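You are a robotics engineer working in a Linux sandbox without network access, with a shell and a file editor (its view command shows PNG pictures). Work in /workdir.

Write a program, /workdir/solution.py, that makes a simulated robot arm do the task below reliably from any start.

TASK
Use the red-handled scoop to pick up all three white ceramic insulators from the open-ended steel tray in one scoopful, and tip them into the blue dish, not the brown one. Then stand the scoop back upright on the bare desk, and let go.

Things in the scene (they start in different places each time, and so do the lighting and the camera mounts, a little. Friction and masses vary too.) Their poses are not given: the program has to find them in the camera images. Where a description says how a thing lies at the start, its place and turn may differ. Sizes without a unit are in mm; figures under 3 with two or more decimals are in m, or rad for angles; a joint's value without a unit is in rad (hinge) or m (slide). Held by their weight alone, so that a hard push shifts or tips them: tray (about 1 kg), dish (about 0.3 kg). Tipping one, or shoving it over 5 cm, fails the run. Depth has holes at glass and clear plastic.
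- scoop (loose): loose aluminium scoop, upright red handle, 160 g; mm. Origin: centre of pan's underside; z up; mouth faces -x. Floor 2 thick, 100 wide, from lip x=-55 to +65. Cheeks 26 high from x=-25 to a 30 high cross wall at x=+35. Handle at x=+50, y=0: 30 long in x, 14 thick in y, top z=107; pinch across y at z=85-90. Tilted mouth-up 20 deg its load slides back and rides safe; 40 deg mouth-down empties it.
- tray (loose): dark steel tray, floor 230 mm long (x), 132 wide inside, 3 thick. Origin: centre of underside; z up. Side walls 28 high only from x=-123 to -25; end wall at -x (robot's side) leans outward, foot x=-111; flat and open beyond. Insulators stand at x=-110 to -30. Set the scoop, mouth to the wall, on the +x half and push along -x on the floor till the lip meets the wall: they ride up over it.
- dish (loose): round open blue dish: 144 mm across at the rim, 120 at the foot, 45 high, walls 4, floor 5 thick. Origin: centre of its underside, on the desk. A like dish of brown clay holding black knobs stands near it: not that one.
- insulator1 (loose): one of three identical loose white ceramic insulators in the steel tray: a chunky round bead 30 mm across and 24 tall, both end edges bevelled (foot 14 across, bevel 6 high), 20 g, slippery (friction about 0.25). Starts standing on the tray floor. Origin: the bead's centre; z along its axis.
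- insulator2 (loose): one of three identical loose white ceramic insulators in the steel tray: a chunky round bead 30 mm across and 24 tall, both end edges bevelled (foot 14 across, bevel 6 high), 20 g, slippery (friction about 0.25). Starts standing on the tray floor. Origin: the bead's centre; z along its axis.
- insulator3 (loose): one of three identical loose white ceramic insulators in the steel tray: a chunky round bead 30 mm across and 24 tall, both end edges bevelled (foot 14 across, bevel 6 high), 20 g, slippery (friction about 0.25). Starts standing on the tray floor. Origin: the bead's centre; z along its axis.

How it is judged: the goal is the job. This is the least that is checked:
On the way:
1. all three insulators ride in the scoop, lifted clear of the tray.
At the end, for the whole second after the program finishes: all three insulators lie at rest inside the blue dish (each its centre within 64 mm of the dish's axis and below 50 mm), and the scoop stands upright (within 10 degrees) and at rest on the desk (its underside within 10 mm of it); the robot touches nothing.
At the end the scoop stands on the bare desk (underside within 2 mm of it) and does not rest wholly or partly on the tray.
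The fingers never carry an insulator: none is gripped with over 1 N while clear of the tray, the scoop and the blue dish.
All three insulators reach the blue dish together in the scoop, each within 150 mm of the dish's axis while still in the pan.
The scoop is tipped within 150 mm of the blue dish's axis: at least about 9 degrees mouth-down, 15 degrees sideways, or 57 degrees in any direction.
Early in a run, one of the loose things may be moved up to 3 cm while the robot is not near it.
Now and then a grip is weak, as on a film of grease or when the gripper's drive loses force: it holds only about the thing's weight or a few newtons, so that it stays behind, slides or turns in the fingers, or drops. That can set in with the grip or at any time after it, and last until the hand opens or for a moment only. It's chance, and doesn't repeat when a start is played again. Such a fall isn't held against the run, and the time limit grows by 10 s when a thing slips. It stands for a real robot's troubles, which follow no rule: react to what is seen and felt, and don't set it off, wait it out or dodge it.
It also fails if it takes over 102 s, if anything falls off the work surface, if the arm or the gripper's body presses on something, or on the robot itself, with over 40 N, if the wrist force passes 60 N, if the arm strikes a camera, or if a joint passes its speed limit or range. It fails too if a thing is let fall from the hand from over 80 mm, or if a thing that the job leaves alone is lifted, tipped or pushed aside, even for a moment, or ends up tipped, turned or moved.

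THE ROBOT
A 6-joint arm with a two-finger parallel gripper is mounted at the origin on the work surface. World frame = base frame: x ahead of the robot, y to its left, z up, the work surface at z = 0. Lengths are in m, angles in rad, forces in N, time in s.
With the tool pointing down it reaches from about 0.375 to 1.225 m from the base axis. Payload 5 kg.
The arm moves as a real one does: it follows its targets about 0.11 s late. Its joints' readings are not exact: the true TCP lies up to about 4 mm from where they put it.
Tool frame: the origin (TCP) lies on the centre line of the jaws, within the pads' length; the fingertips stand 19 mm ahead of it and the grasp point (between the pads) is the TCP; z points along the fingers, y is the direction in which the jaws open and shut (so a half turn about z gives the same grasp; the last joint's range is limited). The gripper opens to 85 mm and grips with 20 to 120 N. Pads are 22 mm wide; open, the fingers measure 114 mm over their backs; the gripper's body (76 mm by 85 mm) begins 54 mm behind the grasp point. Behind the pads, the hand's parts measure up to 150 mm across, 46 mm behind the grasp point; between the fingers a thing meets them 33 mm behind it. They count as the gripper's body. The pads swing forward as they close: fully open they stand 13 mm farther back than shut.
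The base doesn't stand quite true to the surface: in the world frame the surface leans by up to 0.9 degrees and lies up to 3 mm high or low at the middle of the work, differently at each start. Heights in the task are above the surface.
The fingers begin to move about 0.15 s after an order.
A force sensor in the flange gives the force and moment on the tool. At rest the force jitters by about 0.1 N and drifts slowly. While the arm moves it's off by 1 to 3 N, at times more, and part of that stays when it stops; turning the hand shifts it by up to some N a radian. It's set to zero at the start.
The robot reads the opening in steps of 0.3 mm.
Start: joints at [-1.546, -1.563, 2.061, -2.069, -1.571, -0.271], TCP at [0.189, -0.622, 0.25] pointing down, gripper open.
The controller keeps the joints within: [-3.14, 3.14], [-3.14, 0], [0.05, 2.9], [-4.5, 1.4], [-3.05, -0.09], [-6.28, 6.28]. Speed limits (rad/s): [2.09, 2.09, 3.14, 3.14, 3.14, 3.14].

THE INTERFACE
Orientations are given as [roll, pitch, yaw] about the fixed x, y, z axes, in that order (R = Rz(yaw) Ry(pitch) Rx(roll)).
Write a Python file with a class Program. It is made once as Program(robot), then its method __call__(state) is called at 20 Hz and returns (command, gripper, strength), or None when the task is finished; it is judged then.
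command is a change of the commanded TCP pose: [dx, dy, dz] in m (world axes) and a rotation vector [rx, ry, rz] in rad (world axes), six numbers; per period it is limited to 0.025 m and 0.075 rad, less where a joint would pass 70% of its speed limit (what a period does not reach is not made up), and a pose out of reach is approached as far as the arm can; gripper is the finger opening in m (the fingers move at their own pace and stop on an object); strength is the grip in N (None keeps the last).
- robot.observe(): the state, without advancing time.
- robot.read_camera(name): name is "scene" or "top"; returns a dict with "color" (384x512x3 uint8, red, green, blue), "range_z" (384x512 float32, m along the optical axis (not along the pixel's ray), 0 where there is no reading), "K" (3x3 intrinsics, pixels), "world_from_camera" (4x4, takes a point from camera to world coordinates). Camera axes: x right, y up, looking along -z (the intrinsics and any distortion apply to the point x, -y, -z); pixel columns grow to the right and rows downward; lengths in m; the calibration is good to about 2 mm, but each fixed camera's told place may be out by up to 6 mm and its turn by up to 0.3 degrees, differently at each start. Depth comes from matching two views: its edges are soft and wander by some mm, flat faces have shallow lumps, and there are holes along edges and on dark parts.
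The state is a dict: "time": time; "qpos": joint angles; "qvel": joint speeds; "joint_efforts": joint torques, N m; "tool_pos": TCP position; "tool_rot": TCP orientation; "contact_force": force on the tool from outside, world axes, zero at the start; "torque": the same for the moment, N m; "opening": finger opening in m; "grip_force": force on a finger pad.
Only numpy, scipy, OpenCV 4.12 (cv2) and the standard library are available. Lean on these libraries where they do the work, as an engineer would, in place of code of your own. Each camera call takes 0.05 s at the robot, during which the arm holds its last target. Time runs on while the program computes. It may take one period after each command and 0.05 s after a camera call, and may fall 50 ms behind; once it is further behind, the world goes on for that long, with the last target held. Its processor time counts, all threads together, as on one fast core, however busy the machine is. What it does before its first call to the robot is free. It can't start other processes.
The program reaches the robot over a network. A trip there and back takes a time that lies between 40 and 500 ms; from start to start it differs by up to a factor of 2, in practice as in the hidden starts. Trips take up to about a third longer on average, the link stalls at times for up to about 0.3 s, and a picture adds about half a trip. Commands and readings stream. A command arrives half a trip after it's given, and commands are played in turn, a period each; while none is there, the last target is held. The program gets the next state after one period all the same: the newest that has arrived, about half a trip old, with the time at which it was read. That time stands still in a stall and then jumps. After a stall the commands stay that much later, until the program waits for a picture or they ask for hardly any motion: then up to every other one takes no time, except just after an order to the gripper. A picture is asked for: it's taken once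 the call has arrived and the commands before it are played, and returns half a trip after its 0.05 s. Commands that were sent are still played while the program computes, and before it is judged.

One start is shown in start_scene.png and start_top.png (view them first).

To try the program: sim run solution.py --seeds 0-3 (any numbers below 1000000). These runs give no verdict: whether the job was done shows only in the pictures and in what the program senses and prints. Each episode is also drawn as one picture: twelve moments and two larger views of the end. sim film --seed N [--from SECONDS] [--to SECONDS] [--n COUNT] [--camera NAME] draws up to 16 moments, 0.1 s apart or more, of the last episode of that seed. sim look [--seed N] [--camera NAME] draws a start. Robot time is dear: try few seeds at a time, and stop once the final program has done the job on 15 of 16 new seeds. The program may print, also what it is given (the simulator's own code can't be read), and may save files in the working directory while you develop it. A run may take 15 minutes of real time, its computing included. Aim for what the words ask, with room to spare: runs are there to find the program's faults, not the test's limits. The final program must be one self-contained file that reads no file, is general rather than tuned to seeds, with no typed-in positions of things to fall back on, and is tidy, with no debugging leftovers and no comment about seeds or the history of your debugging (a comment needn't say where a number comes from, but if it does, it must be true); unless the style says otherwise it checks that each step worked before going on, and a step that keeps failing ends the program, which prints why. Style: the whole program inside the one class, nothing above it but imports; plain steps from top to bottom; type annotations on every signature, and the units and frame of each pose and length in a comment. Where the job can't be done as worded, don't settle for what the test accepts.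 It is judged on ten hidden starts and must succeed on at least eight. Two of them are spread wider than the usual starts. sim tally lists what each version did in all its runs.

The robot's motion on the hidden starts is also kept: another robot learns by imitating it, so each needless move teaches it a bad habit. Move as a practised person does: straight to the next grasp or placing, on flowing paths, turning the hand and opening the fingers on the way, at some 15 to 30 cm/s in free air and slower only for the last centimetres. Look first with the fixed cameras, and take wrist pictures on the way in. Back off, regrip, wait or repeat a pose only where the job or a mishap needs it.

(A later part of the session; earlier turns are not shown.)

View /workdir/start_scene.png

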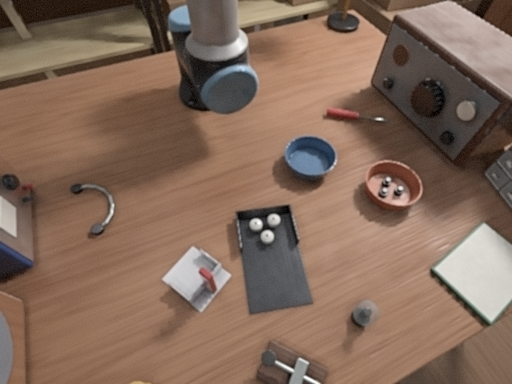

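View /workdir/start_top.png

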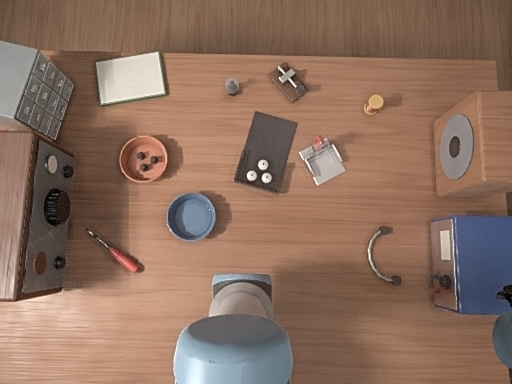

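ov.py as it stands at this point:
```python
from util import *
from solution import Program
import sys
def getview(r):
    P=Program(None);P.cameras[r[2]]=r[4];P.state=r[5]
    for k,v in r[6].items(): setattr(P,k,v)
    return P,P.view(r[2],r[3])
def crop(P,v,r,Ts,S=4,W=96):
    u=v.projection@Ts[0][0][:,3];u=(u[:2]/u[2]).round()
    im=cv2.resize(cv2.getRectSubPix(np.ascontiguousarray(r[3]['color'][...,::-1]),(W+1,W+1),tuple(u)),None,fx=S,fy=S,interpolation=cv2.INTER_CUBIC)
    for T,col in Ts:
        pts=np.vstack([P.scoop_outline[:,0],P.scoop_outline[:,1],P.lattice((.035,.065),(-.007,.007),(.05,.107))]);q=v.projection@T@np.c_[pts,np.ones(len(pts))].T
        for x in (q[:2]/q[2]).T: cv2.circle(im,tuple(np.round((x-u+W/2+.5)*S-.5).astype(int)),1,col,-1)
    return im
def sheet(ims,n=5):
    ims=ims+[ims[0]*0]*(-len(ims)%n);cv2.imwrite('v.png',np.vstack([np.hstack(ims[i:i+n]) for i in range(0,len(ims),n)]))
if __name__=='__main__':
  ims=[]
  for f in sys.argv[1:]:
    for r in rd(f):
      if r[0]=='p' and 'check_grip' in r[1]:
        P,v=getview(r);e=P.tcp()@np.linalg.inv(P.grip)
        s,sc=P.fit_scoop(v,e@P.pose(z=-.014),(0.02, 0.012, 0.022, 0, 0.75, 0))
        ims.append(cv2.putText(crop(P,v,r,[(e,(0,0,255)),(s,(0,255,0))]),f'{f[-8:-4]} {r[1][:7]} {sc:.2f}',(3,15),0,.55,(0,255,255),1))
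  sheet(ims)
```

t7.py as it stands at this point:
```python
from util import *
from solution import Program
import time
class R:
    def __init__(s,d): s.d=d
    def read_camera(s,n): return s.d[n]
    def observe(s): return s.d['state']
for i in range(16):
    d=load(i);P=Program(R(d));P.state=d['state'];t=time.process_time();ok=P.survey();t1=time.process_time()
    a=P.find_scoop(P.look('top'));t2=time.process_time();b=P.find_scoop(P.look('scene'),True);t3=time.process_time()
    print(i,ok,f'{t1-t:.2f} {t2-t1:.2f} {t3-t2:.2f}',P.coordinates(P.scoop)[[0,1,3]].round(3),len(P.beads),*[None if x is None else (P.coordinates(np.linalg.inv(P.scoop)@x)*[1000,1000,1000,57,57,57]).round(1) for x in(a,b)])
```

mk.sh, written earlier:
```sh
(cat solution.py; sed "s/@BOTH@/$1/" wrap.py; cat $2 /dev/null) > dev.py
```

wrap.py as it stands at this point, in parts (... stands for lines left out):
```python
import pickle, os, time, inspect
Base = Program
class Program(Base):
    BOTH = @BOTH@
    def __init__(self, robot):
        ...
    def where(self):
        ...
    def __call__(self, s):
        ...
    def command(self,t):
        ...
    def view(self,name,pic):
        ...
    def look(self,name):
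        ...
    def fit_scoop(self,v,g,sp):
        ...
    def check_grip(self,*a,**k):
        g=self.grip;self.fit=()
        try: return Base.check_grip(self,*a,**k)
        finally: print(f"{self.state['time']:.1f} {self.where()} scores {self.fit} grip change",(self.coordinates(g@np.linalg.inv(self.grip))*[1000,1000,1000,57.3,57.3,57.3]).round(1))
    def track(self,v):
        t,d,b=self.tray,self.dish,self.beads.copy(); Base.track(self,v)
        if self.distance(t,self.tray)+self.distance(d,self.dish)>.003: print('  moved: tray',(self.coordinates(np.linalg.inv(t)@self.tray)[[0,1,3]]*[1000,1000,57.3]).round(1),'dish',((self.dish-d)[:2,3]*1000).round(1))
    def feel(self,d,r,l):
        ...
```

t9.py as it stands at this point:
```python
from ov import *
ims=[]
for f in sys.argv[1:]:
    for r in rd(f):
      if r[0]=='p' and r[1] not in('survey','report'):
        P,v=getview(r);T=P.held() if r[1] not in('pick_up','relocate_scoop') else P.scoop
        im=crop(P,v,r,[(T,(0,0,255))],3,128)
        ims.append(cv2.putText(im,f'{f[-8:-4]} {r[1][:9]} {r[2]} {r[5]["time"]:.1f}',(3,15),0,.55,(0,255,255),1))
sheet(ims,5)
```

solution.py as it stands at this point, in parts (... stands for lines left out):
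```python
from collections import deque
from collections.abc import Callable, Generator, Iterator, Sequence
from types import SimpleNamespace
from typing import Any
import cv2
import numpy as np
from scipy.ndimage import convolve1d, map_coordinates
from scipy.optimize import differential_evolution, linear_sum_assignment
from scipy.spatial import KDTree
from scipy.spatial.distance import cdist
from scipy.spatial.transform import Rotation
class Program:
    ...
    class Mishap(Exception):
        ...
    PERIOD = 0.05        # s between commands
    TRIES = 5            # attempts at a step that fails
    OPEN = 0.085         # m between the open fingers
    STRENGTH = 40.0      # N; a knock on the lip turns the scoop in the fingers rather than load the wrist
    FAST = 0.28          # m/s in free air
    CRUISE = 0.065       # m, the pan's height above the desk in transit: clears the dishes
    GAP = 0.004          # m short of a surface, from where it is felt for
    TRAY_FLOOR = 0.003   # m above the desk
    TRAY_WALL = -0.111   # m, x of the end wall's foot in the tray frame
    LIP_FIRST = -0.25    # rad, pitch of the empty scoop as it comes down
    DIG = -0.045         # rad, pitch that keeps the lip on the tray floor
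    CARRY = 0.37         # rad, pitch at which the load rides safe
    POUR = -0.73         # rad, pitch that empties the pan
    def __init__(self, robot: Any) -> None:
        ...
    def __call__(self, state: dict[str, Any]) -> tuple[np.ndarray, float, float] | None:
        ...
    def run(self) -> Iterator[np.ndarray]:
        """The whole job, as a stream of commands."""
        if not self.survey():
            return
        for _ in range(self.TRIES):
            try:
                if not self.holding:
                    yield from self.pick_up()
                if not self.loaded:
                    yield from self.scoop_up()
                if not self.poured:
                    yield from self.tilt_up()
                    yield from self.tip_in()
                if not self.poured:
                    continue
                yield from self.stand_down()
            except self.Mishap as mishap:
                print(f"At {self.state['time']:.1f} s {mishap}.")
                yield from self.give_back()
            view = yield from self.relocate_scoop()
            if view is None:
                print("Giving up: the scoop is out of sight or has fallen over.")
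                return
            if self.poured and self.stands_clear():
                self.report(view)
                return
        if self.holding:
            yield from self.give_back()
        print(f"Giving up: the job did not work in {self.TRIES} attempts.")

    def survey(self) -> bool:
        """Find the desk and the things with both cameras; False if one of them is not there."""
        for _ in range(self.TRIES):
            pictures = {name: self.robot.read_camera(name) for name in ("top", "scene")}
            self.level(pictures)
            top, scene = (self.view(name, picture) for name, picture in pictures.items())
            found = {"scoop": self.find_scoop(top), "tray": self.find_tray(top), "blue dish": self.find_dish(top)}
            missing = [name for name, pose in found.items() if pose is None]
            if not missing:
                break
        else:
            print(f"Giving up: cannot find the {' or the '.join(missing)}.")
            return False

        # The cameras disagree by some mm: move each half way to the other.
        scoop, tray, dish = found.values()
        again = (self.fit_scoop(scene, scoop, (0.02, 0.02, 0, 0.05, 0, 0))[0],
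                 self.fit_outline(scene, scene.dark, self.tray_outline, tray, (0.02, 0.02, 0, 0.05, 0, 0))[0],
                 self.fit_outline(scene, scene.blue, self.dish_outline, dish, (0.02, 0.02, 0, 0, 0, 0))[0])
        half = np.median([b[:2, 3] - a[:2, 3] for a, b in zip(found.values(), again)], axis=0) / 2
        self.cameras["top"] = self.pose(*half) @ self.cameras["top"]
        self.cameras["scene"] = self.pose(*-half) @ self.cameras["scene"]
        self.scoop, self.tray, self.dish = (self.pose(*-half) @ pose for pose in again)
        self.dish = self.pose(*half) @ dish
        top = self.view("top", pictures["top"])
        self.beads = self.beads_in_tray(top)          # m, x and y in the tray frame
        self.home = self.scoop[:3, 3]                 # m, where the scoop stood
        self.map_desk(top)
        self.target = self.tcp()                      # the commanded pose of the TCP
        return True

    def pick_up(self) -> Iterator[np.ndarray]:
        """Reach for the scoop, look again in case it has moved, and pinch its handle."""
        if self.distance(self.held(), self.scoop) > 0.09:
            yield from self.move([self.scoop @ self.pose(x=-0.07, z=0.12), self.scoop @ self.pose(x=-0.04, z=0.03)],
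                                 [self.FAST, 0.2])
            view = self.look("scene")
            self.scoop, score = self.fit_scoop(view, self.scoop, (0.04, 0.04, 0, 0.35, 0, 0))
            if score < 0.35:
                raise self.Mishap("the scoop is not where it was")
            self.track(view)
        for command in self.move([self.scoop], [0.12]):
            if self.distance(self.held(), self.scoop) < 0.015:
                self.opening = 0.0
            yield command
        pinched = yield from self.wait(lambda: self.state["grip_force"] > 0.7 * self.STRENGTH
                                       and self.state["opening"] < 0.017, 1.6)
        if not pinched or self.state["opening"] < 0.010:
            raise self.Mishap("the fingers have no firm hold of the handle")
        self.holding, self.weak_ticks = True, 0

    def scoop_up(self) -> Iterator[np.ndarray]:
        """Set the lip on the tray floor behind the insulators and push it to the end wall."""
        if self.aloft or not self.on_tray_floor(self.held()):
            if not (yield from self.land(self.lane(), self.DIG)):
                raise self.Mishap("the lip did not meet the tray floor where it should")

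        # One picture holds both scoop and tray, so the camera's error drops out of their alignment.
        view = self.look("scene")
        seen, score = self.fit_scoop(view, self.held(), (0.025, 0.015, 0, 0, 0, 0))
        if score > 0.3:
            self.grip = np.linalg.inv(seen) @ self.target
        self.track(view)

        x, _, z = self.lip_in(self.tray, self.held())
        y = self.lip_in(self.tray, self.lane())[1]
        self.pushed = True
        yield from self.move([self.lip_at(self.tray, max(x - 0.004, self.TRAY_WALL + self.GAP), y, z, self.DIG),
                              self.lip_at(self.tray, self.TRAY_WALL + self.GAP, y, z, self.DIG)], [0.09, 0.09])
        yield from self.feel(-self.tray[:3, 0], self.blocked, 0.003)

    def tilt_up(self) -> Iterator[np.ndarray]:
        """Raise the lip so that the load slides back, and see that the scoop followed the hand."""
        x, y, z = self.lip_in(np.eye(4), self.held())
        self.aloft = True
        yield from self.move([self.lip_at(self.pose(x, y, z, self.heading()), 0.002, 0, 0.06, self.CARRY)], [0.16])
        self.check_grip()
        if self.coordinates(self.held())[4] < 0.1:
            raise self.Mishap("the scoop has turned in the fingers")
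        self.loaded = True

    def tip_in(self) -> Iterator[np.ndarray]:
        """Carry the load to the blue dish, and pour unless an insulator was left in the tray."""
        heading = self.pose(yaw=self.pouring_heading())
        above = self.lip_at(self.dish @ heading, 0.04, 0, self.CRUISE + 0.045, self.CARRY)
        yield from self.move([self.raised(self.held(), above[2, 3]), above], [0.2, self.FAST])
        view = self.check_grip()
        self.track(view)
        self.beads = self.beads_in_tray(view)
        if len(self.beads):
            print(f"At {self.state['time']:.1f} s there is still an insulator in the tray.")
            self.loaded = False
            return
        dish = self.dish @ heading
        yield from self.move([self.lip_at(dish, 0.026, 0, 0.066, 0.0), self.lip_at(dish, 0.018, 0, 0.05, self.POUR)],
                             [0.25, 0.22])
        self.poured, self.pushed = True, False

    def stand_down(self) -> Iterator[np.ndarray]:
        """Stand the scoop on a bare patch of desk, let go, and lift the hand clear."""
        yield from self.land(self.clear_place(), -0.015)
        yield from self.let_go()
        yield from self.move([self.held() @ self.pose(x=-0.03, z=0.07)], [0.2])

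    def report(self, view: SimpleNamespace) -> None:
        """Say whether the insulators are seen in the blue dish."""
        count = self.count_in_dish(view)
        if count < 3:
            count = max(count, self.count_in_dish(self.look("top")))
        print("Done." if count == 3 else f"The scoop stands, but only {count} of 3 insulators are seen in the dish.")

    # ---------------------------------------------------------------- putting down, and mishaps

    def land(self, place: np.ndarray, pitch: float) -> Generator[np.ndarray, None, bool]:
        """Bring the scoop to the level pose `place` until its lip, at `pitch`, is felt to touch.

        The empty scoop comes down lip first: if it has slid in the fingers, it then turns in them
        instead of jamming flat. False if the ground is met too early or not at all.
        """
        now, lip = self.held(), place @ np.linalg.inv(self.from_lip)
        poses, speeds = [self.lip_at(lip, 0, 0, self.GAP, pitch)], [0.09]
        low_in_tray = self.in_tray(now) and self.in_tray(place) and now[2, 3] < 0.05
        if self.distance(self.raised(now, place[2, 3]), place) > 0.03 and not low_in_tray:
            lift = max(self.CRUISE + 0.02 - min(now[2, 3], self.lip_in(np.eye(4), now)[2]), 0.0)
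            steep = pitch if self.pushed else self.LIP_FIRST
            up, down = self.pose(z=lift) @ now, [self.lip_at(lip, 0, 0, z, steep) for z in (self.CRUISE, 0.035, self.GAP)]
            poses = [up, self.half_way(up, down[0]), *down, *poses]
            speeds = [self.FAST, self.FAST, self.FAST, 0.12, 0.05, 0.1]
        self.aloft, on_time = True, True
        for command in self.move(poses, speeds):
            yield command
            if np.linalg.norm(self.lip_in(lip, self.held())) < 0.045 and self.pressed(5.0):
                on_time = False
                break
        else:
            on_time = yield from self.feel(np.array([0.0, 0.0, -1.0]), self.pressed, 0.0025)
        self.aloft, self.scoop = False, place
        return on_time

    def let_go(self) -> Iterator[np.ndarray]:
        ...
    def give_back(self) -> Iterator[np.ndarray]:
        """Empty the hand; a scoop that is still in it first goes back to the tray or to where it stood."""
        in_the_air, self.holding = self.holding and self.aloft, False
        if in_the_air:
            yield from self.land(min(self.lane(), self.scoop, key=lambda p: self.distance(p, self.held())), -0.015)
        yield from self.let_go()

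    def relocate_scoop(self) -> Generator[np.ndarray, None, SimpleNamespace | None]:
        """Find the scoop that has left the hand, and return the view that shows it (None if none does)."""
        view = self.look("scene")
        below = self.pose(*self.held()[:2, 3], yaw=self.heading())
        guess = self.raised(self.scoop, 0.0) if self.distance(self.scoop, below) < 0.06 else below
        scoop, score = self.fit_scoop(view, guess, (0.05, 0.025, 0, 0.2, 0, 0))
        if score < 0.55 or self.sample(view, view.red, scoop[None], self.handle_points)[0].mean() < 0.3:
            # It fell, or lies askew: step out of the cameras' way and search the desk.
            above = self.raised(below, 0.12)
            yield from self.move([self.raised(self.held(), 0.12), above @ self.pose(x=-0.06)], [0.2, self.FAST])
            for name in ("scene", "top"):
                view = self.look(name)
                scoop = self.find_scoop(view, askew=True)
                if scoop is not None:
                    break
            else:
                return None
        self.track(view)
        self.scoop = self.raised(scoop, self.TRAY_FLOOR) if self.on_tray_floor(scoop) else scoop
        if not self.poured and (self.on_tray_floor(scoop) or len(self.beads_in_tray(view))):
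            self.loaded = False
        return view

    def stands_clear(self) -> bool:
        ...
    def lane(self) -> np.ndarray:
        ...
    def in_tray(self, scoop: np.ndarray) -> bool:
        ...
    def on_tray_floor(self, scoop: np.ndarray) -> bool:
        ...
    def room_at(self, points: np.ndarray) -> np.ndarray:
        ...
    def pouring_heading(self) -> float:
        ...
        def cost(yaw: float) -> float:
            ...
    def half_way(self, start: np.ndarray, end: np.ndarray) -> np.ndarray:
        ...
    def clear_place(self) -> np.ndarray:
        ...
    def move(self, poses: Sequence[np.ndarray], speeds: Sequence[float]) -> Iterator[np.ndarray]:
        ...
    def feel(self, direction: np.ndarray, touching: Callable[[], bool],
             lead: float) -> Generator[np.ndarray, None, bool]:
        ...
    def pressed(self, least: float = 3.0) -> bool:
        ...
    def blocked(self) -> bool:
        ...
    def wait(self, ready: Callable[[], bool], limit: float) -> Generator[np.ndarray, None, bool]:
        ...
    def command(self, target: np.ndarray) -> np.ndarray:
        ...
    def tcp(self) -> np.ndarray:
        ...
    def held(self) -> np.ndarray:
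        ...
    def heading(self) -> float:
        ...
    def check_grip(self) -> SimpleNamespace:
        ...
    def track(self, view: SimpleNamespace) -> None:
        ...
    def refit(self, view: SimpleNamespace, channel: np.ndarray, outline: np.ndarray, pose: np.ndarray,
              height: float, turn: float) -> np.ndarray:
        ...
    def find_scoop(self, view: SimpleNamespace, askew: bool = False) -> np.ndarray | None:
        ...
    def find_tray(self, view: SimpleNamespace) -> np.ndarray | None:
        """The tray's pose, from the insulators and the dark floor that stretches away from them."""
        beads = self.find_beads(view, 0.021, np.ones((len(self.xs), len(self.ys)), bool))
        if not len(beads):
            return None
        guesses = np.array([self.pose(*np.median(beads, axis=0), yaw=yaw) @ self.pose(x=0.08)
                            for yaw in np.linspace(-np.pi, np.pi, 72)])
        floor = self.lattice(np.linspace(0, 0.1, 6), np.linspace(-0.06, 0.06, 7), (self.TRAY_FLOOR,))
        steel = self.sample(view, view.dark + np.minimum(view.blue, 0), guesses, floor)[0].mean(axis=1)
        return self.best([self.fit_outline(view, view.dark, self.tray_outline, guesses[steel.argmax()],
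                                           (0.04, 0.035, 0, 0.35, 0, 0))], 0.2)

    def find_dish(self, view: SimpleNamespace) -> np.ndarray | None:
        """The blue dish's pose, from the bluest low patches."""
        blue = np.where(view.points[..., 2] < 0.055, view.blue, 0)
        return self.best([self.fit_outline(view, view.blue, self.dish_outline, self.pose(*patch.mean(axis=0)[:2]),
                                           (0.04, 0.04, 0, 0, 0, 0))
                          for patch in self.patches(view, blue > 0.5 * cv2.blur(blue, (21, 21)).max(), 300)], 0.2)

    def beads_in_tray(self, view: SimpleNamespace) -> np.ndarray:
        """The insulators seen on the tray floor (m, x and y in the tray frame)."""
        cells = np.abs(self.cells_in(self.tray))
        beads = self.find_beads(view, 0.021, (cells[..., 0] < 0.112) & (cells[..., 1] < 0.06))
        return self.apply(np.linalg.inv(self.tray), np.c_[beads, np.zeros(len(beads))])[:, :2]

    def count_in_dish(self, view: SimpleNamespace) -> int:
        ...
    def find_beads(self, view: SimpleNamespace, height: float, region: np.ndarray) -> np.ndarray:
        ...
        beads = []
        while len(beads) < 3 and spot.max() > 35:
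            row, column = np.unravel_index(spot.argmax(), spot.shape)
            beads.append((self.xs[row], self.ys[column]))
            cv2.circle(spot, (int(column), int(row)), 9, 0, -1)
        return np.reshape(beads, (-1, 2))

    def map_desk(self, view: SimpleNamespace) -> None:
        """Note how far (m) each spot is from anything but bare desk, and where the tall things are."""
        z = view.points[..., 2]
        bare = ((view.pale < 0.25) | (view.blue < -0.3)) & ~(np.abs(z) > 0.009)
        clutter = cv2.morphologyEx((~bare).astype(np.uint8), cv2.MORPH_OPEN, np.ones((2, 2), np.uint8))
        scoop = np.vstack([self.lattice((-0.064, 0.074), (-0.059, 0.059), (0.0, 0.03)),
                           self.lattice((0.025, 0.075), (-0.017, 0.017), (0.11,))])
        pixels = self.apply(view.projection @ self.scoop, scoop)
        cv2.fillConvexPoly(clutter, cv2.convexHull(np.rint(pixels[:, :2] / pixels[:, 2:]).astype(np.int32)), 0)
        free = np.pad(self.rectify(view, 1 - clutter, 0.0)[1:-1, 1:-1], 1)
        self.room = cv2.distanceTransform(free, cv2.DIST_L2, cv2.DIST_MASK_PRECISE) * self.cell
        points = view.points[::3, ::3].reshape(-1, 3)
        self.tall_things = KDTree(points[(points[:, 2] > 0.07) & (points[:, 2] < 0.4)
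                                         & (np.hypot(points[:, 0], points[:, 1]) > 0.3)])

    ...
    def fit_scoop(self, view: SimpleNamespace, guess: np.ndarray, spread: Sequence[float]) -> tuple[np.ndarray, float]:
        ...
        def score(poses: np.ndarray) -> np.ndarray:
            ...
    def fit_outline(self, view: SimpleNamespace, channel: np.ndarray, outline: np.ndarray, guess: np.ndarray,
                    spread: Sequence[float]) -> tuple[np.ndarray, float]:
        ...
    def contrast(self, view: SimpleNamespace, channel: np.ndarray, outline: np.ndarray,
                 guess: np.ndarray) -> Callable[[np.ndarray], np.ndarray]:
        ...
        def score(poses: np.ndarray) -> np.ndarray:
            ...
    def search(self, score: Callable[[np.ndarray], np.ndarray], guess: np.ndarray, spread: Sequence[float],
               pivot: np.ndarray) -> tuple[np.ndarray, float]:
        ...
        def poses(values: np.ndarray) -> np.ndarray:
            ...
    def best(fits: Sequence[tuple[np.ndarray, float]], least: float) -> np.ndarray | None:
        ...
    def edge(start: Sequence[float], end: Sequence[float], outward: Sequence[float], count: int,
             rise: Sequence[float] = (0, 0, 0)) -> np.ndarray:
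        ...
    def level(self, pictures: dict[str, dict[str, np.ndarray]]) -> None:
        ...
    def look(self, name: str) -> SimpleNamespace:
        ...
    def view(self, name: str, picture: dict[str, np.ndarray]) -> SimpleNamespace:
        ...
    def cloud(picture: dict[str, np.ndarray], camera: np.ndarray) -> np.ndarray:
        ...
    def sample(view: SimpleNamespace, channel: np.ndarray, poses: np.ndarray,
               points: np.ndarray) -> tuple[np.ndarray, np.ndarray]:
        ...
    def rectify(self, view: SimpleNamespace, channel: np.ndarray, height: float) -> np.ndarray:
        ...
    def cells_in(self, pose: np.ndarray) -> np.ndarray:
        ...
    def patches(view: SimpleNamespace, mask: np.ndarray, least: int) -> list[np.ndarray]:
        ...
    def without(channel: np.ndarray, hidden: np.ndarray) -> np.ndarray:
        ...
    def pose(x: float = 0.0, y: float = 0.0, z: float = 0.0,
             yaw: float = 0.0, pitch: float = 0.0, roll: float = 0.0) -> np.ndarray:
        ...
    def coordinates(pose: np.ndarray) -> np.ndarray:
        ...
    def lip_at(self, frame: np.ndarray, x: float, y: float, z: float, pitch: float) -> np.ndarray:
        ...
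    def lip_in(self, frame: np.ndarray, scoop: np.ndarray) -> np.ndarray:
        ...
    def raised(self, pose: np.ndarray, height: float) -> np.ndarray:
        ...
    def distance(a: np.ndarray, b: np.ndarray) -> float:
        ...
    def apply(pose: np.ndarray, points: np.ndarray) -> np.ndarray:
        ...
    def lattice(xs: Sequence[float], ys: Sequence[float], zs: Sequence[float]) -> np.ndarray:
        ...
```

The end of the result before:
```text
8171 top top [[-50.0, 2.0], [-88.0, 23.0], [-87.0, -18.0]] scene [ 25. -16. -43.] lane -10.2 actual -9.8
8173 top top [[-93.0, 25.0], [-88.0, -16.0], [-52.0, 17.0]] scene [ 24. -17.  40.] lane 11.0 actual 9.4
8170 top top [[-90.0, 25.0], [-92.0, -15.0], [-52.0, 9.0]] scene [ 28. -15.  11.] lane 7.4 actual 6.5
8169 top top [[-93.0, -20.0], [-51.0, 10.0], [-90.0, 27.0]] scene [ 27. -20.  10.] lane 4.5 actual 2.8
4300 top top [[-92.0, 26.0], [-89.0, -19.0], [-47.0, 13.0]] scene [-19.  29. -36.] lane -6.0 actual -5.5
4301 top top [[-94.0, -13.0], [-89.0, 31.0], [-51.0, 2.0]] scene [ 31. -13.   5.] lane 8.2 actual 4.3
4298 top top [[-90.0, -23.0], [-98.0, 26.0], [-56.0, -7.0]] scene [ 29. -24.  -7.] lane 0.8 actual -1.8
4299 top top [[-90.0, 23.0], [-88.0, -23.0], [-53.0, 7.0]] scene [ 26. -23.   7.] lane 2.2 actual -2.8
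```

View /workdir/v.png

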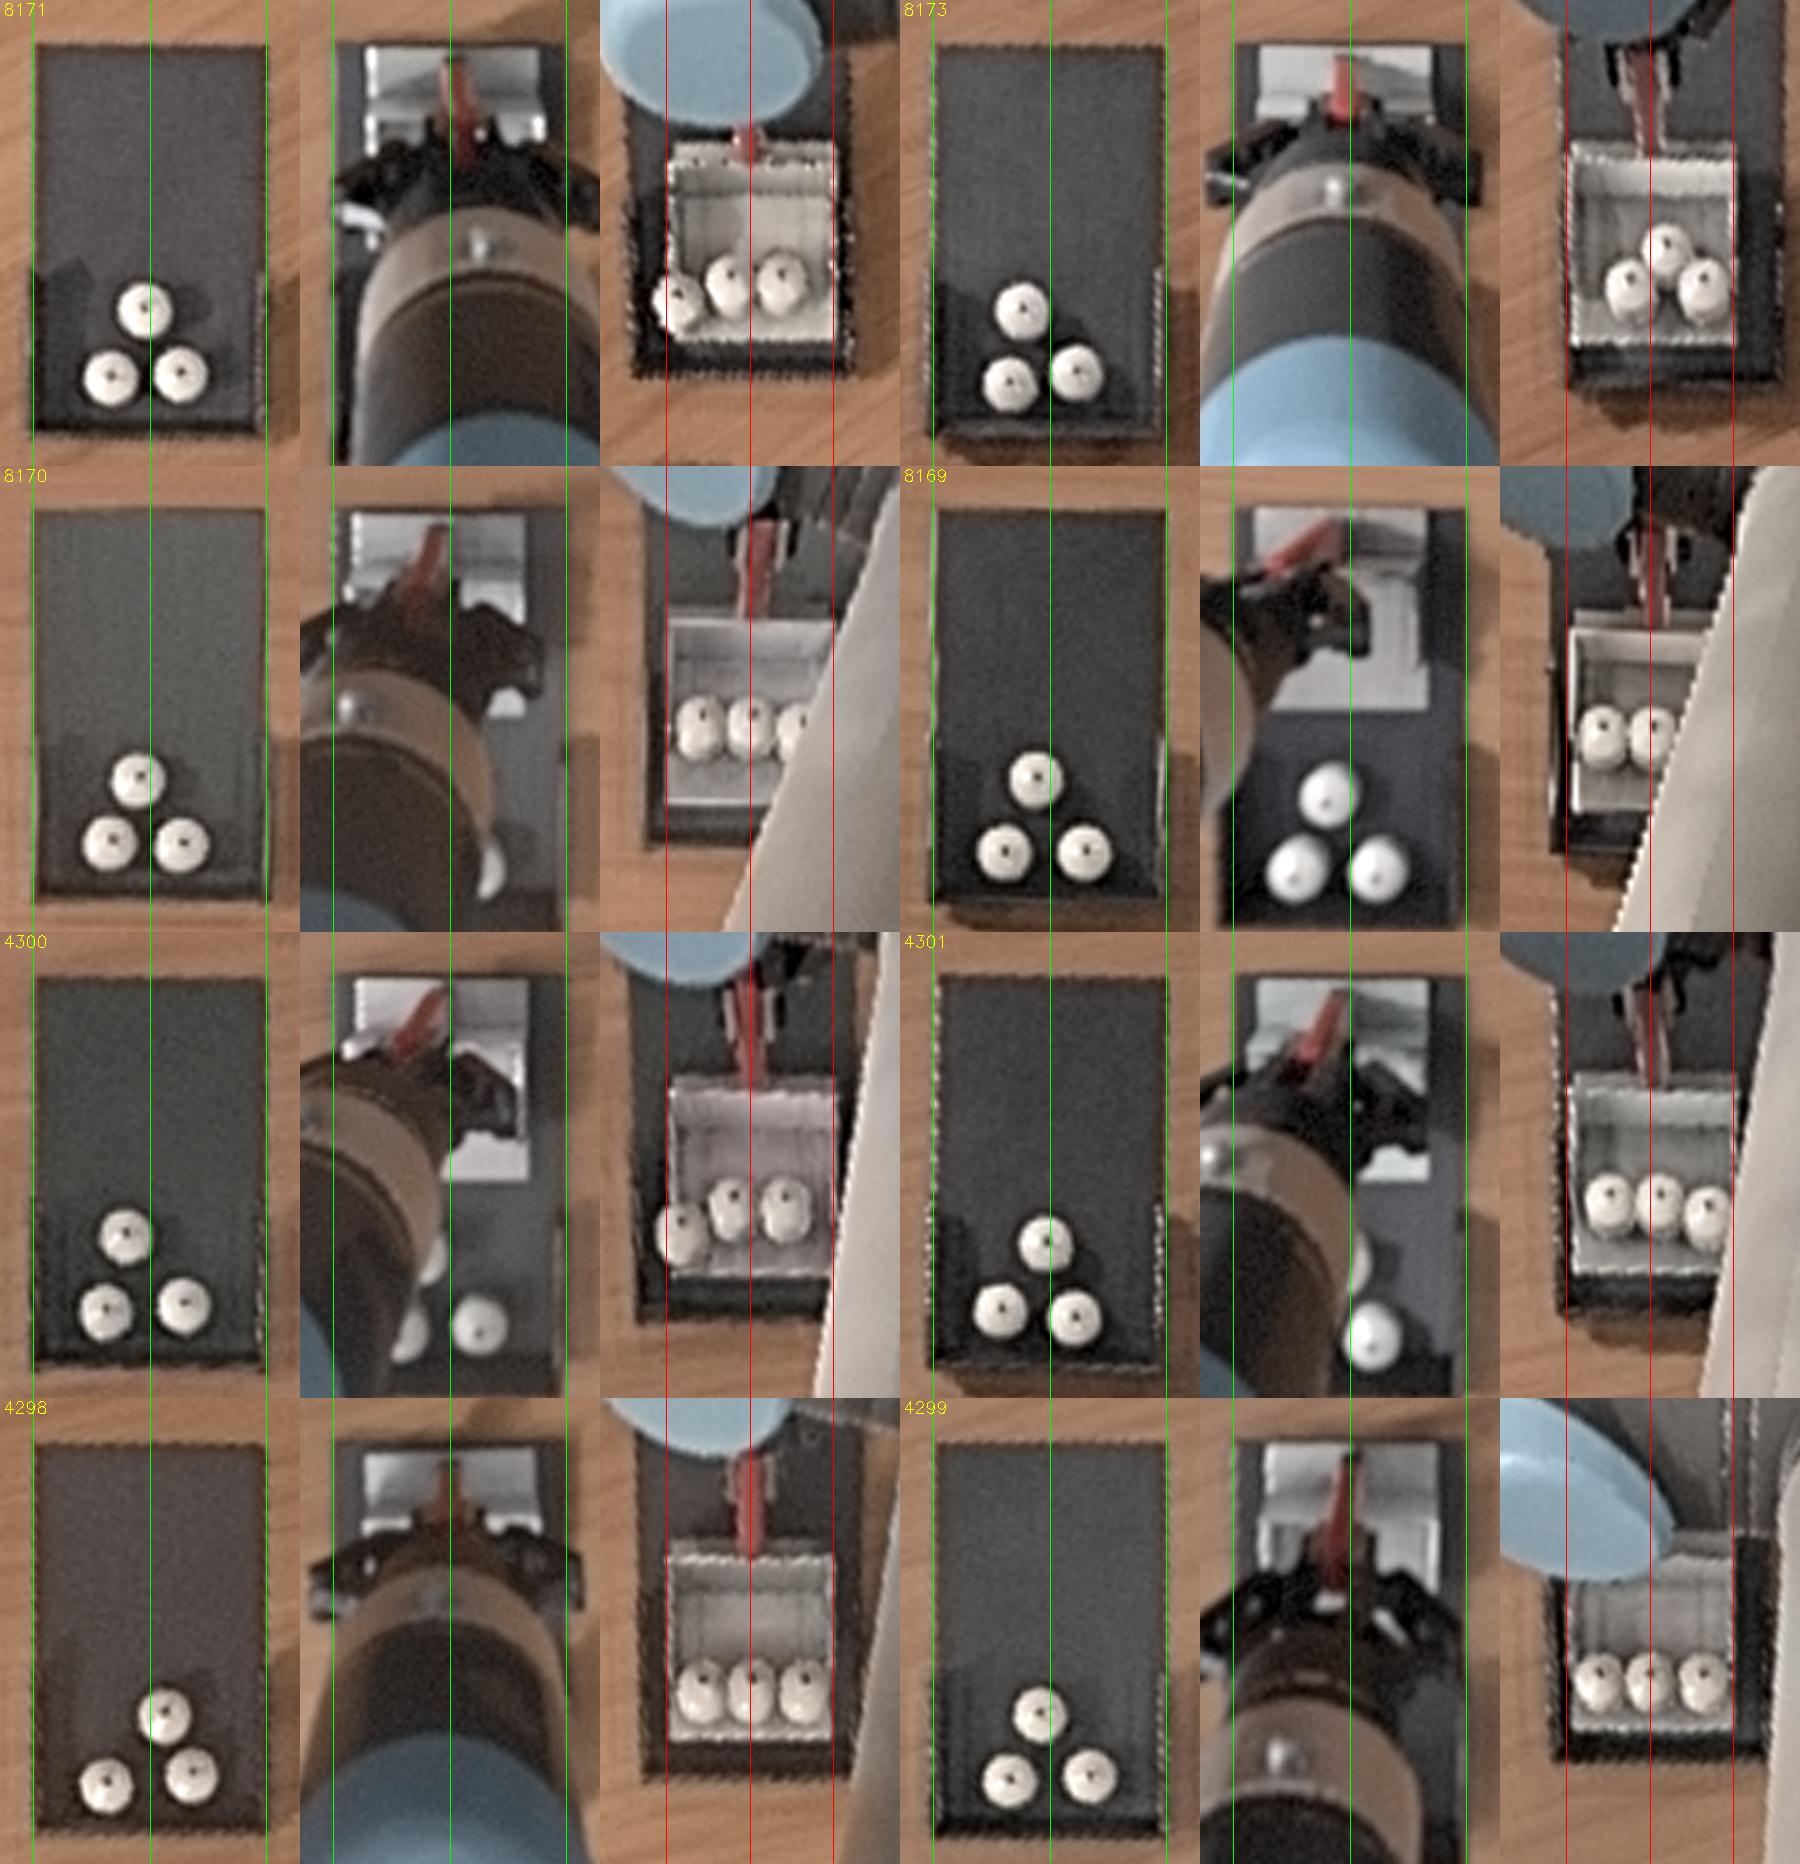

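```bash
cd /workdir; python3 - <<'E'
s=open('solution.py').read()
def rep(a,b):
    global s
    assert a in s,a
    s=s.replace(a,b)
def between(a,b,new):
    global s
    i=s.index(a);j=s.index(b,i);s=s[:i]+new+s[j:]
between("        # One picture holds both","    def tilt_up",'''        self.pushed = True
        for _ in range(2):
            # One picture holds both scoop and tray, so the camera's error drops out of their alignment.
            view = self.look("scene")
            seen, score = self.fit_scoop(view, self.held(), (0.025, 0.015, 0, 0, 0, 0))
            if score > 0.3:
                self.grip = np.linalg.inv(seen) @ self.target
            self.track(view, self.held())
            x, _, z = self.lip_in(self.tray, self.held())
            y, end = self.lip_in(self.tray, self.lane())[1], self.TRAY_WALL + self.GAP
            yield from self.move([self.lip_at(self.tray, max(x - 0.004, end), y, z, self.DIG),
                                  self.lip_at(self.tray, end, y, z, self.DIG)], [0.09, 0.09])
            if (yield from self.feel(-self.tray[:3, 0], self.blocked, 0.003)):
                return
            print(f"At {self.state['time']:.1f} s the end wall was not felt.")

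''')
rep("            self.track(view)\n        for command","            self.track(view, self.scoop)\n        for command")
rep("        self.track(view)\n        self.beads = self.beads_in_tray(view)","        self.track(view, self.held())\n        self.beads = self.beads_in_tray(view, self.held())")
rep("        self.track(view)\n        self.scoop =","        self.track(view, scoop)\n        self.scoop =")
rep("len(self.beads_in_tray(view))):","len(self.beads_in_tray(view, scoop))):")
rep("self.beads = self.beads_in_tray(top)          #","self.beads = self.beads_in_tray(top, self.scoop)          #")
rep("self.land(self.lane(), self.DIG)","self.land(self.lane())")
rep("self.land(self.clear_place(), -0.015)","self.land(self.clear_place())")
rep("def land(self, place: np.ndarray, pitch: float)","def land(self, place: np.ndarray)")
rep("until its lip, at `pitch`, is felt","until its lip is felt")
rep("self.lip_at(lip, 0, 0, self.GAP, pitch)","self.lip_at(lip, 0, 0, self.GAP, self.DIG)")
rep("steep = pitch if","steep = self.DIG if")
between("        in_the_air, self.holding =","        yield from self.let_go()\n\n    def reloc",'''        for _ in range(self.TRIES):
            if not (self.holding and self.aloft):
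                break
            try:
                yield from self.wait(lambda: False, 0.5)      # the readings catch up: it may have dropped out
                yield from self.land(min(self.lane(), self.scoop, key=lambda pose: self.distance(pose, self.held())))
            except self.Mishap as mishap:
                print(f"At {self.state['time']:.1f} s {mishap}.")
''')
between("    def track","    def refit",'''    def track(self, view: SimpleNamespace, scoop: np.ndarray) -> None:
        """Follow the tray, the dish and the insulators if the view, with the scoop at `scoop`, shows they have moved."""
        self.tray = self.refit(view, view.dark, self.tray_outline, self.tray, 0.036, 0.3)
        self.dish = self.refit(view, view.blue, self.dish_outline, self.dish, 0.056, 0.0)
        seen = self.beads_in_tray(view, scoop)
        if len(seen) > len(self.beads):
            self.beads = seen
        gaps = cdist(seen, self.beads)
        for new, old in zip(*linear_sum_assignment(gaps)):
            if gaps[new, old] > 0.008:
                self.beads[old] = seen[new]

''')
between("    def beads_in_tray","    def map_desk",'''    def beads_in_tray(self, view: SimpleNamespace, scoop: np.ndarray) -> np.ndarray:
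        """The insulators seen on the tray floor (m, x and y in the tray frame), away from the scoop at `scoop`."""
        region = (np.abs(self.cells_in(self.tray)) < (0.112, 0.06)).all(axis=2)
        if scoop[2, 3] < 0.04:
            region &= (np.abs(self.cells_in(scoop) - (0.015, 0)) > (0.07, 0.07)).any(axis=2)
        beads = self.find_beads(view, 0.021, region, 40)
        return self.apply(np.linalg.inv(self.tray), np.c_[beads, np.zeros(len(beads))])[:, :2]

    def count_in_dish(self, view: SimpleNamespace) -> int:
        """How many insulators are seen in the blue dish."""
        return len(self.find_beads(view, 0.027, np.linalg.norm(self.cells_in(self.dish), axis=2) < 0.056, 18))

    def find_beads(self, view: SimpleNamespace, height: float, region: np.ndarray, least: float) -> np.ndarray:
        """Up to three round white spots (m, x and y in the desk frame) about `height` m up.

        They lie in `region`, a mask on the desk map, and outshine their surroundings by `least` grey levels.
        """
        white, z = self.rectify(view, view.white, height), self.rectify(view, view.points[..., 2].copy(), height)
        radius = np.hypot(*np.mgrid[-9:10, -9:10]) * self.cell
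        ring = ((radius > 0.017) & (radius < 0.022)).astype(np.float32)
        core = cv2.erode(cv2.blur(white, (3, 3)), (radius[6:13, 6:13] < 0.008).astype(np.uint8))
        spot = core - cv2.filter2D(white, -1, ring / ring.sum())
        spot = cv2.GaussianBlur(np.where(region & (np.abs(z - height - 0.004) < 0.015), spot, 0), (0, 0), 1)
        beads = []
        while len(beads) < 3 and spot.max() > least:
            row, column = np.unravel_index(spot.argmax(), spot.shape)
            beads.append((self.xs[row], self.ys[column]))
            cv2.circle(spot, (int(column), int(row)), 9, 0, -1)
        return np.reshape(beads, (-1, 2))

''')
rep("np.ones((len(self.xs), len(self.ys)), bool))","np.ones((len(self.xs), len(self.ys)), bool), 40)")
open('solution.py','w').write(s)
s=open('wrap.py').read()
s=s.replace("def track(self,v):","def track(self,v,sc):").replace("Base.track(self,v)","Base.track(self,v,sc)\n        if b.shape!=self.beads.shape or (b!=self.beads).any(): print('  beads',(b*1000).round().tolist(),'->',(self.beads*1000).round().tolist())")
open('wrap.py','w').write(s)
E
cat > t11.py <<'E'
from ov import *
for f in sys.argv[1:]:
    out=[]
    for r in rd(f):
      if r[0]=='p' and 'beads' in r[6] and 'target' in r[6]:
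        P,v=getview(r);T=P.held() if r[1] not in('pick_up','relocate_scoop','report') else P.scoop
        b=P.beads_in_tray(v,T)
        out.append(f"{r[1][:5]}/{r[2][0]} t{(b[:,1]*1000).round().astype(int).tolist()} d{P.count_in_dish(v)}")
    print(f[-8:-4],' | '.join(out))
E
python3 t11.py logs/r* old/r2190*; OMP_NUM_THREADS=1 python3 t7.py | cut -c1-50
```

```text
8171 pick_/s t[25, -16, 3] d0 | scoop/s t[] d0 | tilt_/t t[] d0 | tip_i/t t[] d0 | reloc/s t[] d3
8173 pick_/s t[24, -17, 17] d0 | scoop/s t[] d0 | tilt_/t t[] d0 | tip_i/s t[] d0 | reloc/s t[] d3
8170 pick_/s t[28, -15, 11] d0 | scoop/s t[] d0 | tilt_/t t[] d0 | tip_i/s t[] d0 | reloc/s t[] d3
8169 pick_/s t[27, -20, 10] d0 | scoop/s t[27, -20, 10] d0 | tilt_/t t[] d0 | tip_i/s t[] d0 | reloc/s t[] d3 | repor/t t[] d3
4300 pick_/s t[-19, 29, 16] d0 | scoop/s t[-19] d0 | tilt_/t t[] d0 | tip_i/s t[] d0 | reloc/s t[] d0 | repor/t t[] d2
4301 pick_/s t[31, -13, 5] d0 | scoop/s t[-13] d0 | tilt_/t t[] d0 | tip_i/s t[] d0 | reloc/s t[] d0 | repor/t t[] d1
4298 pick_/s t[29, -24, -7] d0 | reloc/s t[] d0 | scoop/s t[] d0 | tilt_/t t[] d0 | tip_i/s t[] d0 | reloc/s t[] d3
4299 pick_/s t[26, -23, 7] d0 | scoop/s t[] d0 | tilt_/t t[] d0 | tip_i/s t[] d0 | reloc/s t[] d1 | repor/t t[] d2
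0 True 0.27 0.07 0.07 [ 0.485 -0.419 -0.556] 3 [ 1
1 True 0.27 0.07 0.07 [ 0.6   -0.309 -0.041] 3 [-0
2 True 0.27 0.08 0.07 [ 0.516 -0.392  0.271] 3 [ 0
3 True 0.24 0.07 0.08 [ 0.44  -0.217 -0.222] 3 [-0
4 True 0.29 0.09 0.08 [ 0.413 -0.185  0.607] 3 [-2
5 True 0.27 0.07 0.07 [ 0.452 -0.248 -0.267] 3 [ 0
6 True 0.25 0.07 0.07 [ 0.517 -0.185  0.01 ] 3 [ 0
7 True 0.27 0.09 0.07 [ 0.543 -0.246 -0.053] 3 [ 5
8 True 0.26 0.08 0.07 [ 0.525 -0.374  0.184] 3 [ 2
9 True 0.25 0.08 0.09 [ 0.429 -0.41   0.187] 3 [ 0
10 True 0.24 0.05 0.06 [ 0.611 -0.322 -0.241] 3 [-
11 True 0.19 0.07 0.06 [ 0.552 -0.295 -0.391] 3 [ 
12 True 0.26 0.07 0.06 [ 0.385 -0.178 -0.191] 3 [0
13 True 0.25 0.07 0.07 [ 0.615 -0.27  -0.388] 3 [1
14 True 0.26 0.08 0.08 [ 0.564 -0.202  0.703] 3 [-
15 True 0.27 0.09 0.08 [ 0.49  -0.276 -0.132] 3 [-
```

```bash
cd /workdir; mv logs/* old/; cat > drop.tpl <<'E'

Logged = Program
class Program(Logged):
    n=0
    def __call__(self,s):
        c=Logged.__call__(self,s)
        if c is None: return c
        if self.tag=='@TAG@' or self.n: self.n+=1
        if @AT@<=self.n<@AT@+@N@:
            if self.n==@AT@: print('TEST DROP',s['time'])
            return c[0],@OPEN@,c[2]
        return c
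E
dt(){ sed "s|@TAG@|$1|g;s/@AT@/$2/g;s/@N@/$3/g;s/@OPEN@/$4/g" drop.tpl > d.tmp; sh mk.sh False d.tmp; cp dev.py dev$5.py; sim run dev$5.py --seeds $5; }; declare -f dt > dt.sh
dt scoop_up/land 20 5 0.02 20; dt tilt_up 8 4 0.016 21; dt stand_down/land 30 5 0.02 22
```

```text
seed 20: ran (33.54 s, 1.14 s of it while the program computed)
  peaks (forces smoothed over 0.04 s; joint_speed as a share of its limit): {'wrist_N': 7.62, 'joint_speed': 0.43}
  printed:
    logs/r219623945_22592.pkl
    4.0 pick_up fit 1.09 [ 0.3  0.3  0.  -0.5  0.   0. ]
    TEST DROP 6.35
    At 6.9 s the grip has gone weak.
    At 7.2 s the scoop has left the fingers.
    8.2 relocate_scoop fit 0.35 [48.1 20.9  0.   4.5  0.   0. ]
    9.6 relocate_scoop fit 1.09 [-7.1 -8.6  0.   7.9  0.   0. ]
    9.6 relocate_scoop fit 1.09 [0. 0. 0. 0. 0. 0.]
    11.6 pick_up fit 1.05 [ 0.5 -0.6  0.   0.7  0.   0. ]
    16.9 scoop_up/land/feel True after 3.6 mm
    17.4 scoop_up fit 0.63 [ 0.5 -8.3  0.   0.   0.   0. ]
    19.9 scoop_up/feel True after 3.9 mm
    21.2 tilt_up/check_grip scores (0.58, 0.55) grip change [-2.7  6.  -0.  -0.   0.   0. ]
    23.6 tip_in/check_grip scores (0.7, 0.72) grip change [ 4.8 -4.1  0.   0.   0.  -0. ]
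    30.4 stand_down/land/feel True after 5.2 mm
    32.0 relocate_scoop fit 1.15 [-6.1  1.7  0.   0.1  0.   0. ]
    Done.
seed 20 drawn, picture: /workdir/pics/film_33_20.png
1 run
seed 21: ran (31.57 s, 0.74 s of it while the program computed)
  peaks (forces smoothed over 0.04 s; joint_speed as a share of its limit): {'wrist_N': 7.4, 'joint_speed': 0.36}
  printed:
    logs/r219665762_23785.pkl
    3.6 pick_up fit 0.64 [-0.3 -2.4  0.  -0.2  0.   0. ]
    At 5.5 s the grip has gone weak.
    At 6.0 s the scoop has left the fingers.
    7.1 relocate_scoop fit 0.66 [0.  2.8 0.  1.4 0.  0. ]
      moved: tray [ 0.  0. -0.] dish [20.  -1.1]
    14.4 scoop_up/land/feel True after 6.9 mm
    14.9 scoop_up fit 0.80 [-0.6  3.3  0.   0.   0.   0. ]
      moved: tray [ 0.  0. -0.] dish [-10.9  16.3]
    17.7 scoop_up/feel True after 6.7 mm
    TEST DROP 18.0583
    19.1 tilt_up/check_grip scores (0.59, 0.92) grip change [ 14.4  -1.2 -25.3  -0.  -13.8   0. ]
    20.9 tip_in/check_grip scores (0.45, 0.49) grip change [-0.3  2.3 -0.  -0.   0.   0. ]
    28.3 stand_down/land/feel True after 5.0 mm
    30.0 relocate_scoop fit 0.80 [-7.3 -9.   0.   3.4  0.   0. ]
      moved: tray [ 0.  0. -0.] dish [  9.7 -15.5]
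    Done.
seed 21 drawn, picture: /workdir/pics/film_34_21.png
1 run
seed 22: ran (26.62 s, 0.92 s of it while the program computed)
  peaks (forces smoothed over 0.04 s; joint_speed as a share of its limit): {'wrist_N': 6.1, 'joint_speed': 0.42}
  printed:
    logs/r219719051_24890.pkl
    3.7 pick_up fit 1.15 [ 0.1  0.8  0.  -0.6  0.   0. ]
    At 5.4 s the grip has gone weak.
    At 5.8 s the scoop has left the fingers.
    6.6 relocate_scoop fit 0.71 [ 1.4  1.3  0.  -2.8  0.   0. ]
    12.6 scoop_up/land/feel True after 4.5 mm
    12.9 scoop_up fit 0.71 [0.1 1.1 0.  0.  0.  0. ]
    15.3 scoop_up/feel True after 5.9 mm
    16.9 tilt_up/check_grip scores (0.38, 0.41, 0.09, 0.17) grip change [ 0.  0.  0. -0.  0.  0.]
    19.0 tip_in/check_grip scores (0.6, 0.68) grip change [-6.6 -6.7  0.  -0.   0.  -0. ]
    TEST DROP 22.2667
    At 23.0 s the scoop has left the fingers.
    23.8 relocate_scoop fit 0.20 [45.6 -8.2  0.  -1.6  0.   0. ]
    25.1 relocate_scoop fit 1.07 [  1.5 -20.1   0.   29.    0.    0. ]
    25.1 relocate_scoop fit 1.07 [0. 0. 0. 0. 0. 0.]
    Done.
seed 22 drawn, picture: /workdir/pics/film_35_22.png
1 run
```

```bash
cd /workdir; cat > t12.py <<'E'
from ov import *
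ims=[]
for f in sys.argv[1:]:
    for r in rd(f):
      if r[0]=='p' and 'target' in r[6]:
        P,v=getview(r);im=cv2.resize(r[3]['color'][...,::-1],None,fx=1.3,fy=1.3,interpolation=cv2.INTER_CUBIC)
        sc=P.held() if r[1] not in('pick_up','relocate_scoop','report') else P.scoop
        d0=P.dish;P.track(v,sc)
        for T,o,col in((d0,P.dish_outline[:,1],(0,0,255)),(P.dish,P.dish_outline[:,1],(0,255,0)),(P.tray,P.tray_outline[:,0],(0,255,0)),(sc,P.scoop_outline[:,0],(0,0,255))):
            q=P.apply(v.projection@T,o)
            for x in q[:,:2]/q[:,2:]: cv2.circle(im,tuple(np.round((x+.5)*1.3-.5).astype(int)),1,col,-1)
        ims.append(cv2.putText(im,f'{f[-8:-4]} {r[1][:9]} {r[2]} {r[5]["time"]:.1f}',(3,15),0,.55,(0,255,255),1))
sheet(ims,3)
E
python3 t12.py logs/*23785.pkl
```

View /workdir/v.png

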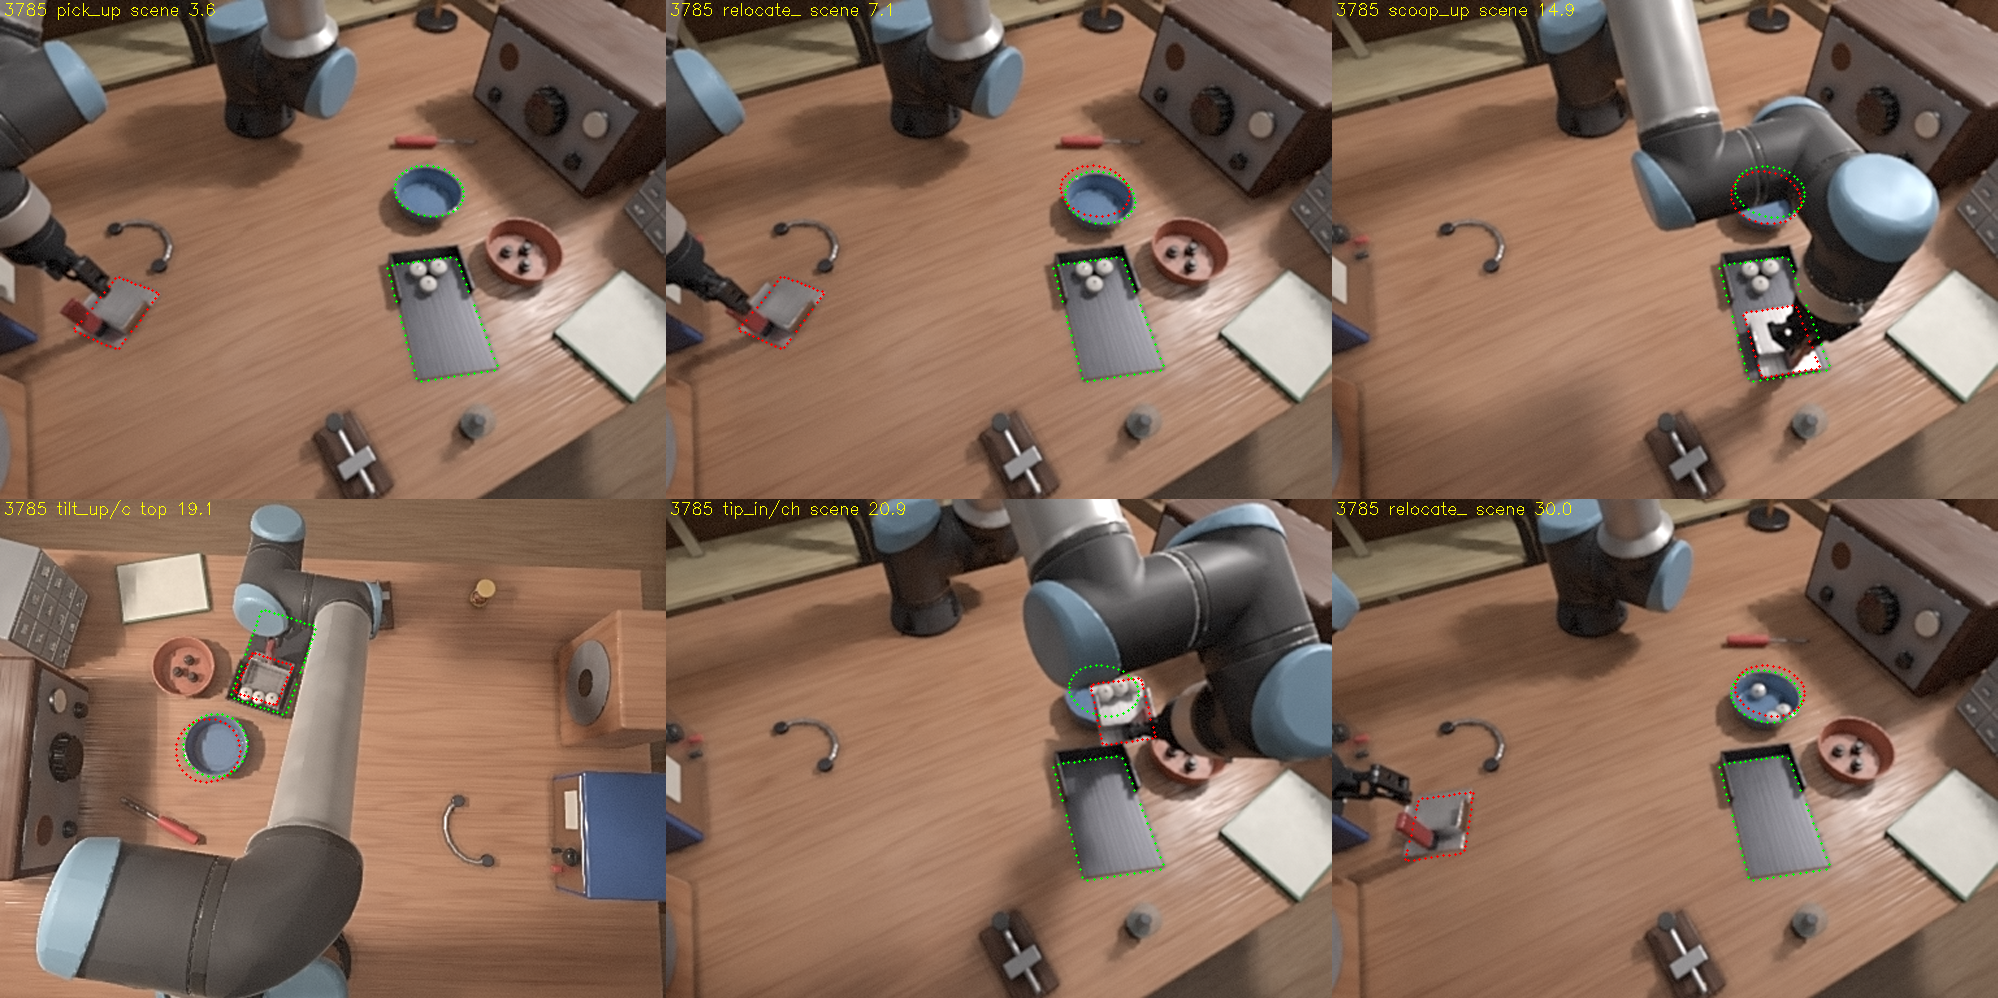

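```bash
cd /workdir; cat > t13.py <<'E'
from ov import *
from scipy.optimize import least_squares
def wall(P,v,c0):
    p=v.points[(v.blue>.08)&(np.abs(v.points[...,2]-.027)<.011)].astype(float)
    p=p[np.linalg.norm(p[:,:2]-c0,axis=1)<.11]
    if len(p)<40: return None,0
    res=lambda c:np.linalg.norm(p[:,:2]-c,axis=1)-(.058+p[:,2]*12/45)
    c=c0
    for s in(.01,.003): c=least_squares(res,c,loss='cauchy',f_scale=s,x_scale=.01).x
    on=p[np.abs(res(c))<.006,:2]-c
    return c,(np.histogram(np.arctan2(on[:,1],on[:,0]),24,(-np.pi,np.pi))[0]>=3).mean()
for f in sys.argv[1:]:
    out=[];L=[r for r in rd(f) if r[0]=='p'];ref=L[2][6]['dish'][:2,3]
    for r in L[2:]:
        P,v=getview(r);c,cov=wall(P,v,ref)
        out.append(f"{r[1][:4]}/{r[2][0]} "+('-' if c is None else f"{((c-ref)*1000).round().astype(int).tolist()} {cov:.1f}"))
    print(f[-8:-4],' | '.join(out))
E
python3 t13.py logs/r* old/r219*
```

```text
2592 surv/t [2, 0] 1.0 | pick/s [4, -1] 1.0 | relo/s [5, 0] 0.9 | relo/s [5, 0] 1.0 | pick/s [4, 0] 1.0 | scoo/s [5, -1] 0.5 | tilt/t [2, 0] 1.0 | tip_/s [6, 1] 0.7 | relo/s [5, 0] 0.9
3785 surv/t [0, -1] 1.0 | pick/s [3, 0] 0.8 | relo/s [23, -1] 0.8 | scoo/s [14, -3] 0.3 | tilt/t [22, -2] 0.9 | tip_/s [19, 4] 0.2 | relo/s [22, -1] 0.8
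4890 surv/t [0, -1] 0.9 | pick/s [4, -1] 0.9 | relo/s [4, -1] 1.0 | scoo/s - | tilt/s [-3, 3] 0.2 | tilt/t [2, 0] 0.9 | tip_/s [5, 0] 0.8 | relo/s [3, 0] 0.9 | relo/s [3, -1] 0.9
4300 surv/t [-1, 0] 0.7 | pick/s [1, 1] 0.6 | scoo/s [1, 1] 0.8 | tilt/t [0, 0] 0.7 | tip_/s [3, 3] 0.5 | relo/s [-9, 12] 0.2 | repo/t [1, -1] 0.5
4301 surv/t [-2, -1] 1.0 | pick/s [-1, -2] 1.0 | scoo/s [0, -3] 0.8 | tilt/t [-1, -1] 1.0 | tip_/s [0, 1] 0.6 | relo/s [-5, -1] 0.2 | repo/t [0, -2] 0.5
4298 surv/t [1, -1] 0.7 | pick/s [3, 4] 0.6 | relo/s [2, 6] 0.6 | scoo/s [3, 5] 0.6 | tilt/t [1, -2] 0.8 | tip_/s [3, 5] 0.4 | relo/s [1, 6] 0.6
4299 surv/t [0, 1] 1.0 | pick/s [2, 2] 0.8 | scoo/s [1, 4] 0.8 | tilt/t [0, 3] 1.0 | tip_/s [4, 7] 0.5 | relo/s [3, 4] 0.3 | repo/t [1, 0] 0.6
8171 surv/t [1, 0] 1.0 | pick/s [5, -1] 0.8 | scoo/s [3, -3] 0.6 | tilt/t [1, 0] 1.0 | tip_/t [1, -1] 0.8 | relo/s [5, 0] 0.8
8173 surv/t [0, 0] 0.9 | pick/s [2, -1] 1.0 | scoo/s [2, -1] 1.0 | tilt/t [0, -1] 0.9 | tip_/s [4, 1] 0.6 | relo/s [2, 0] 0.8
8170 surv/t [0, -3] 0.6 | pick/s [3, 3] 0.7 | scoo/s [-11, 14] 0.7 | tilt/t [-16, 6] 0.6 | tip_/s [-11, 15] 0.4 | relo/s [-12, 12] 0.6
8169 surv/t [1, -1] 0.9 | pick/s [3, 0] 0.9 | scoo/s [3, 0] 0.6 | tilt/t [0, -1] 1.0 | tip_/s [2, 1] 0.7 | relo/s [2, 0] 0.9 | repo/t [0, 0] 0.9
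```

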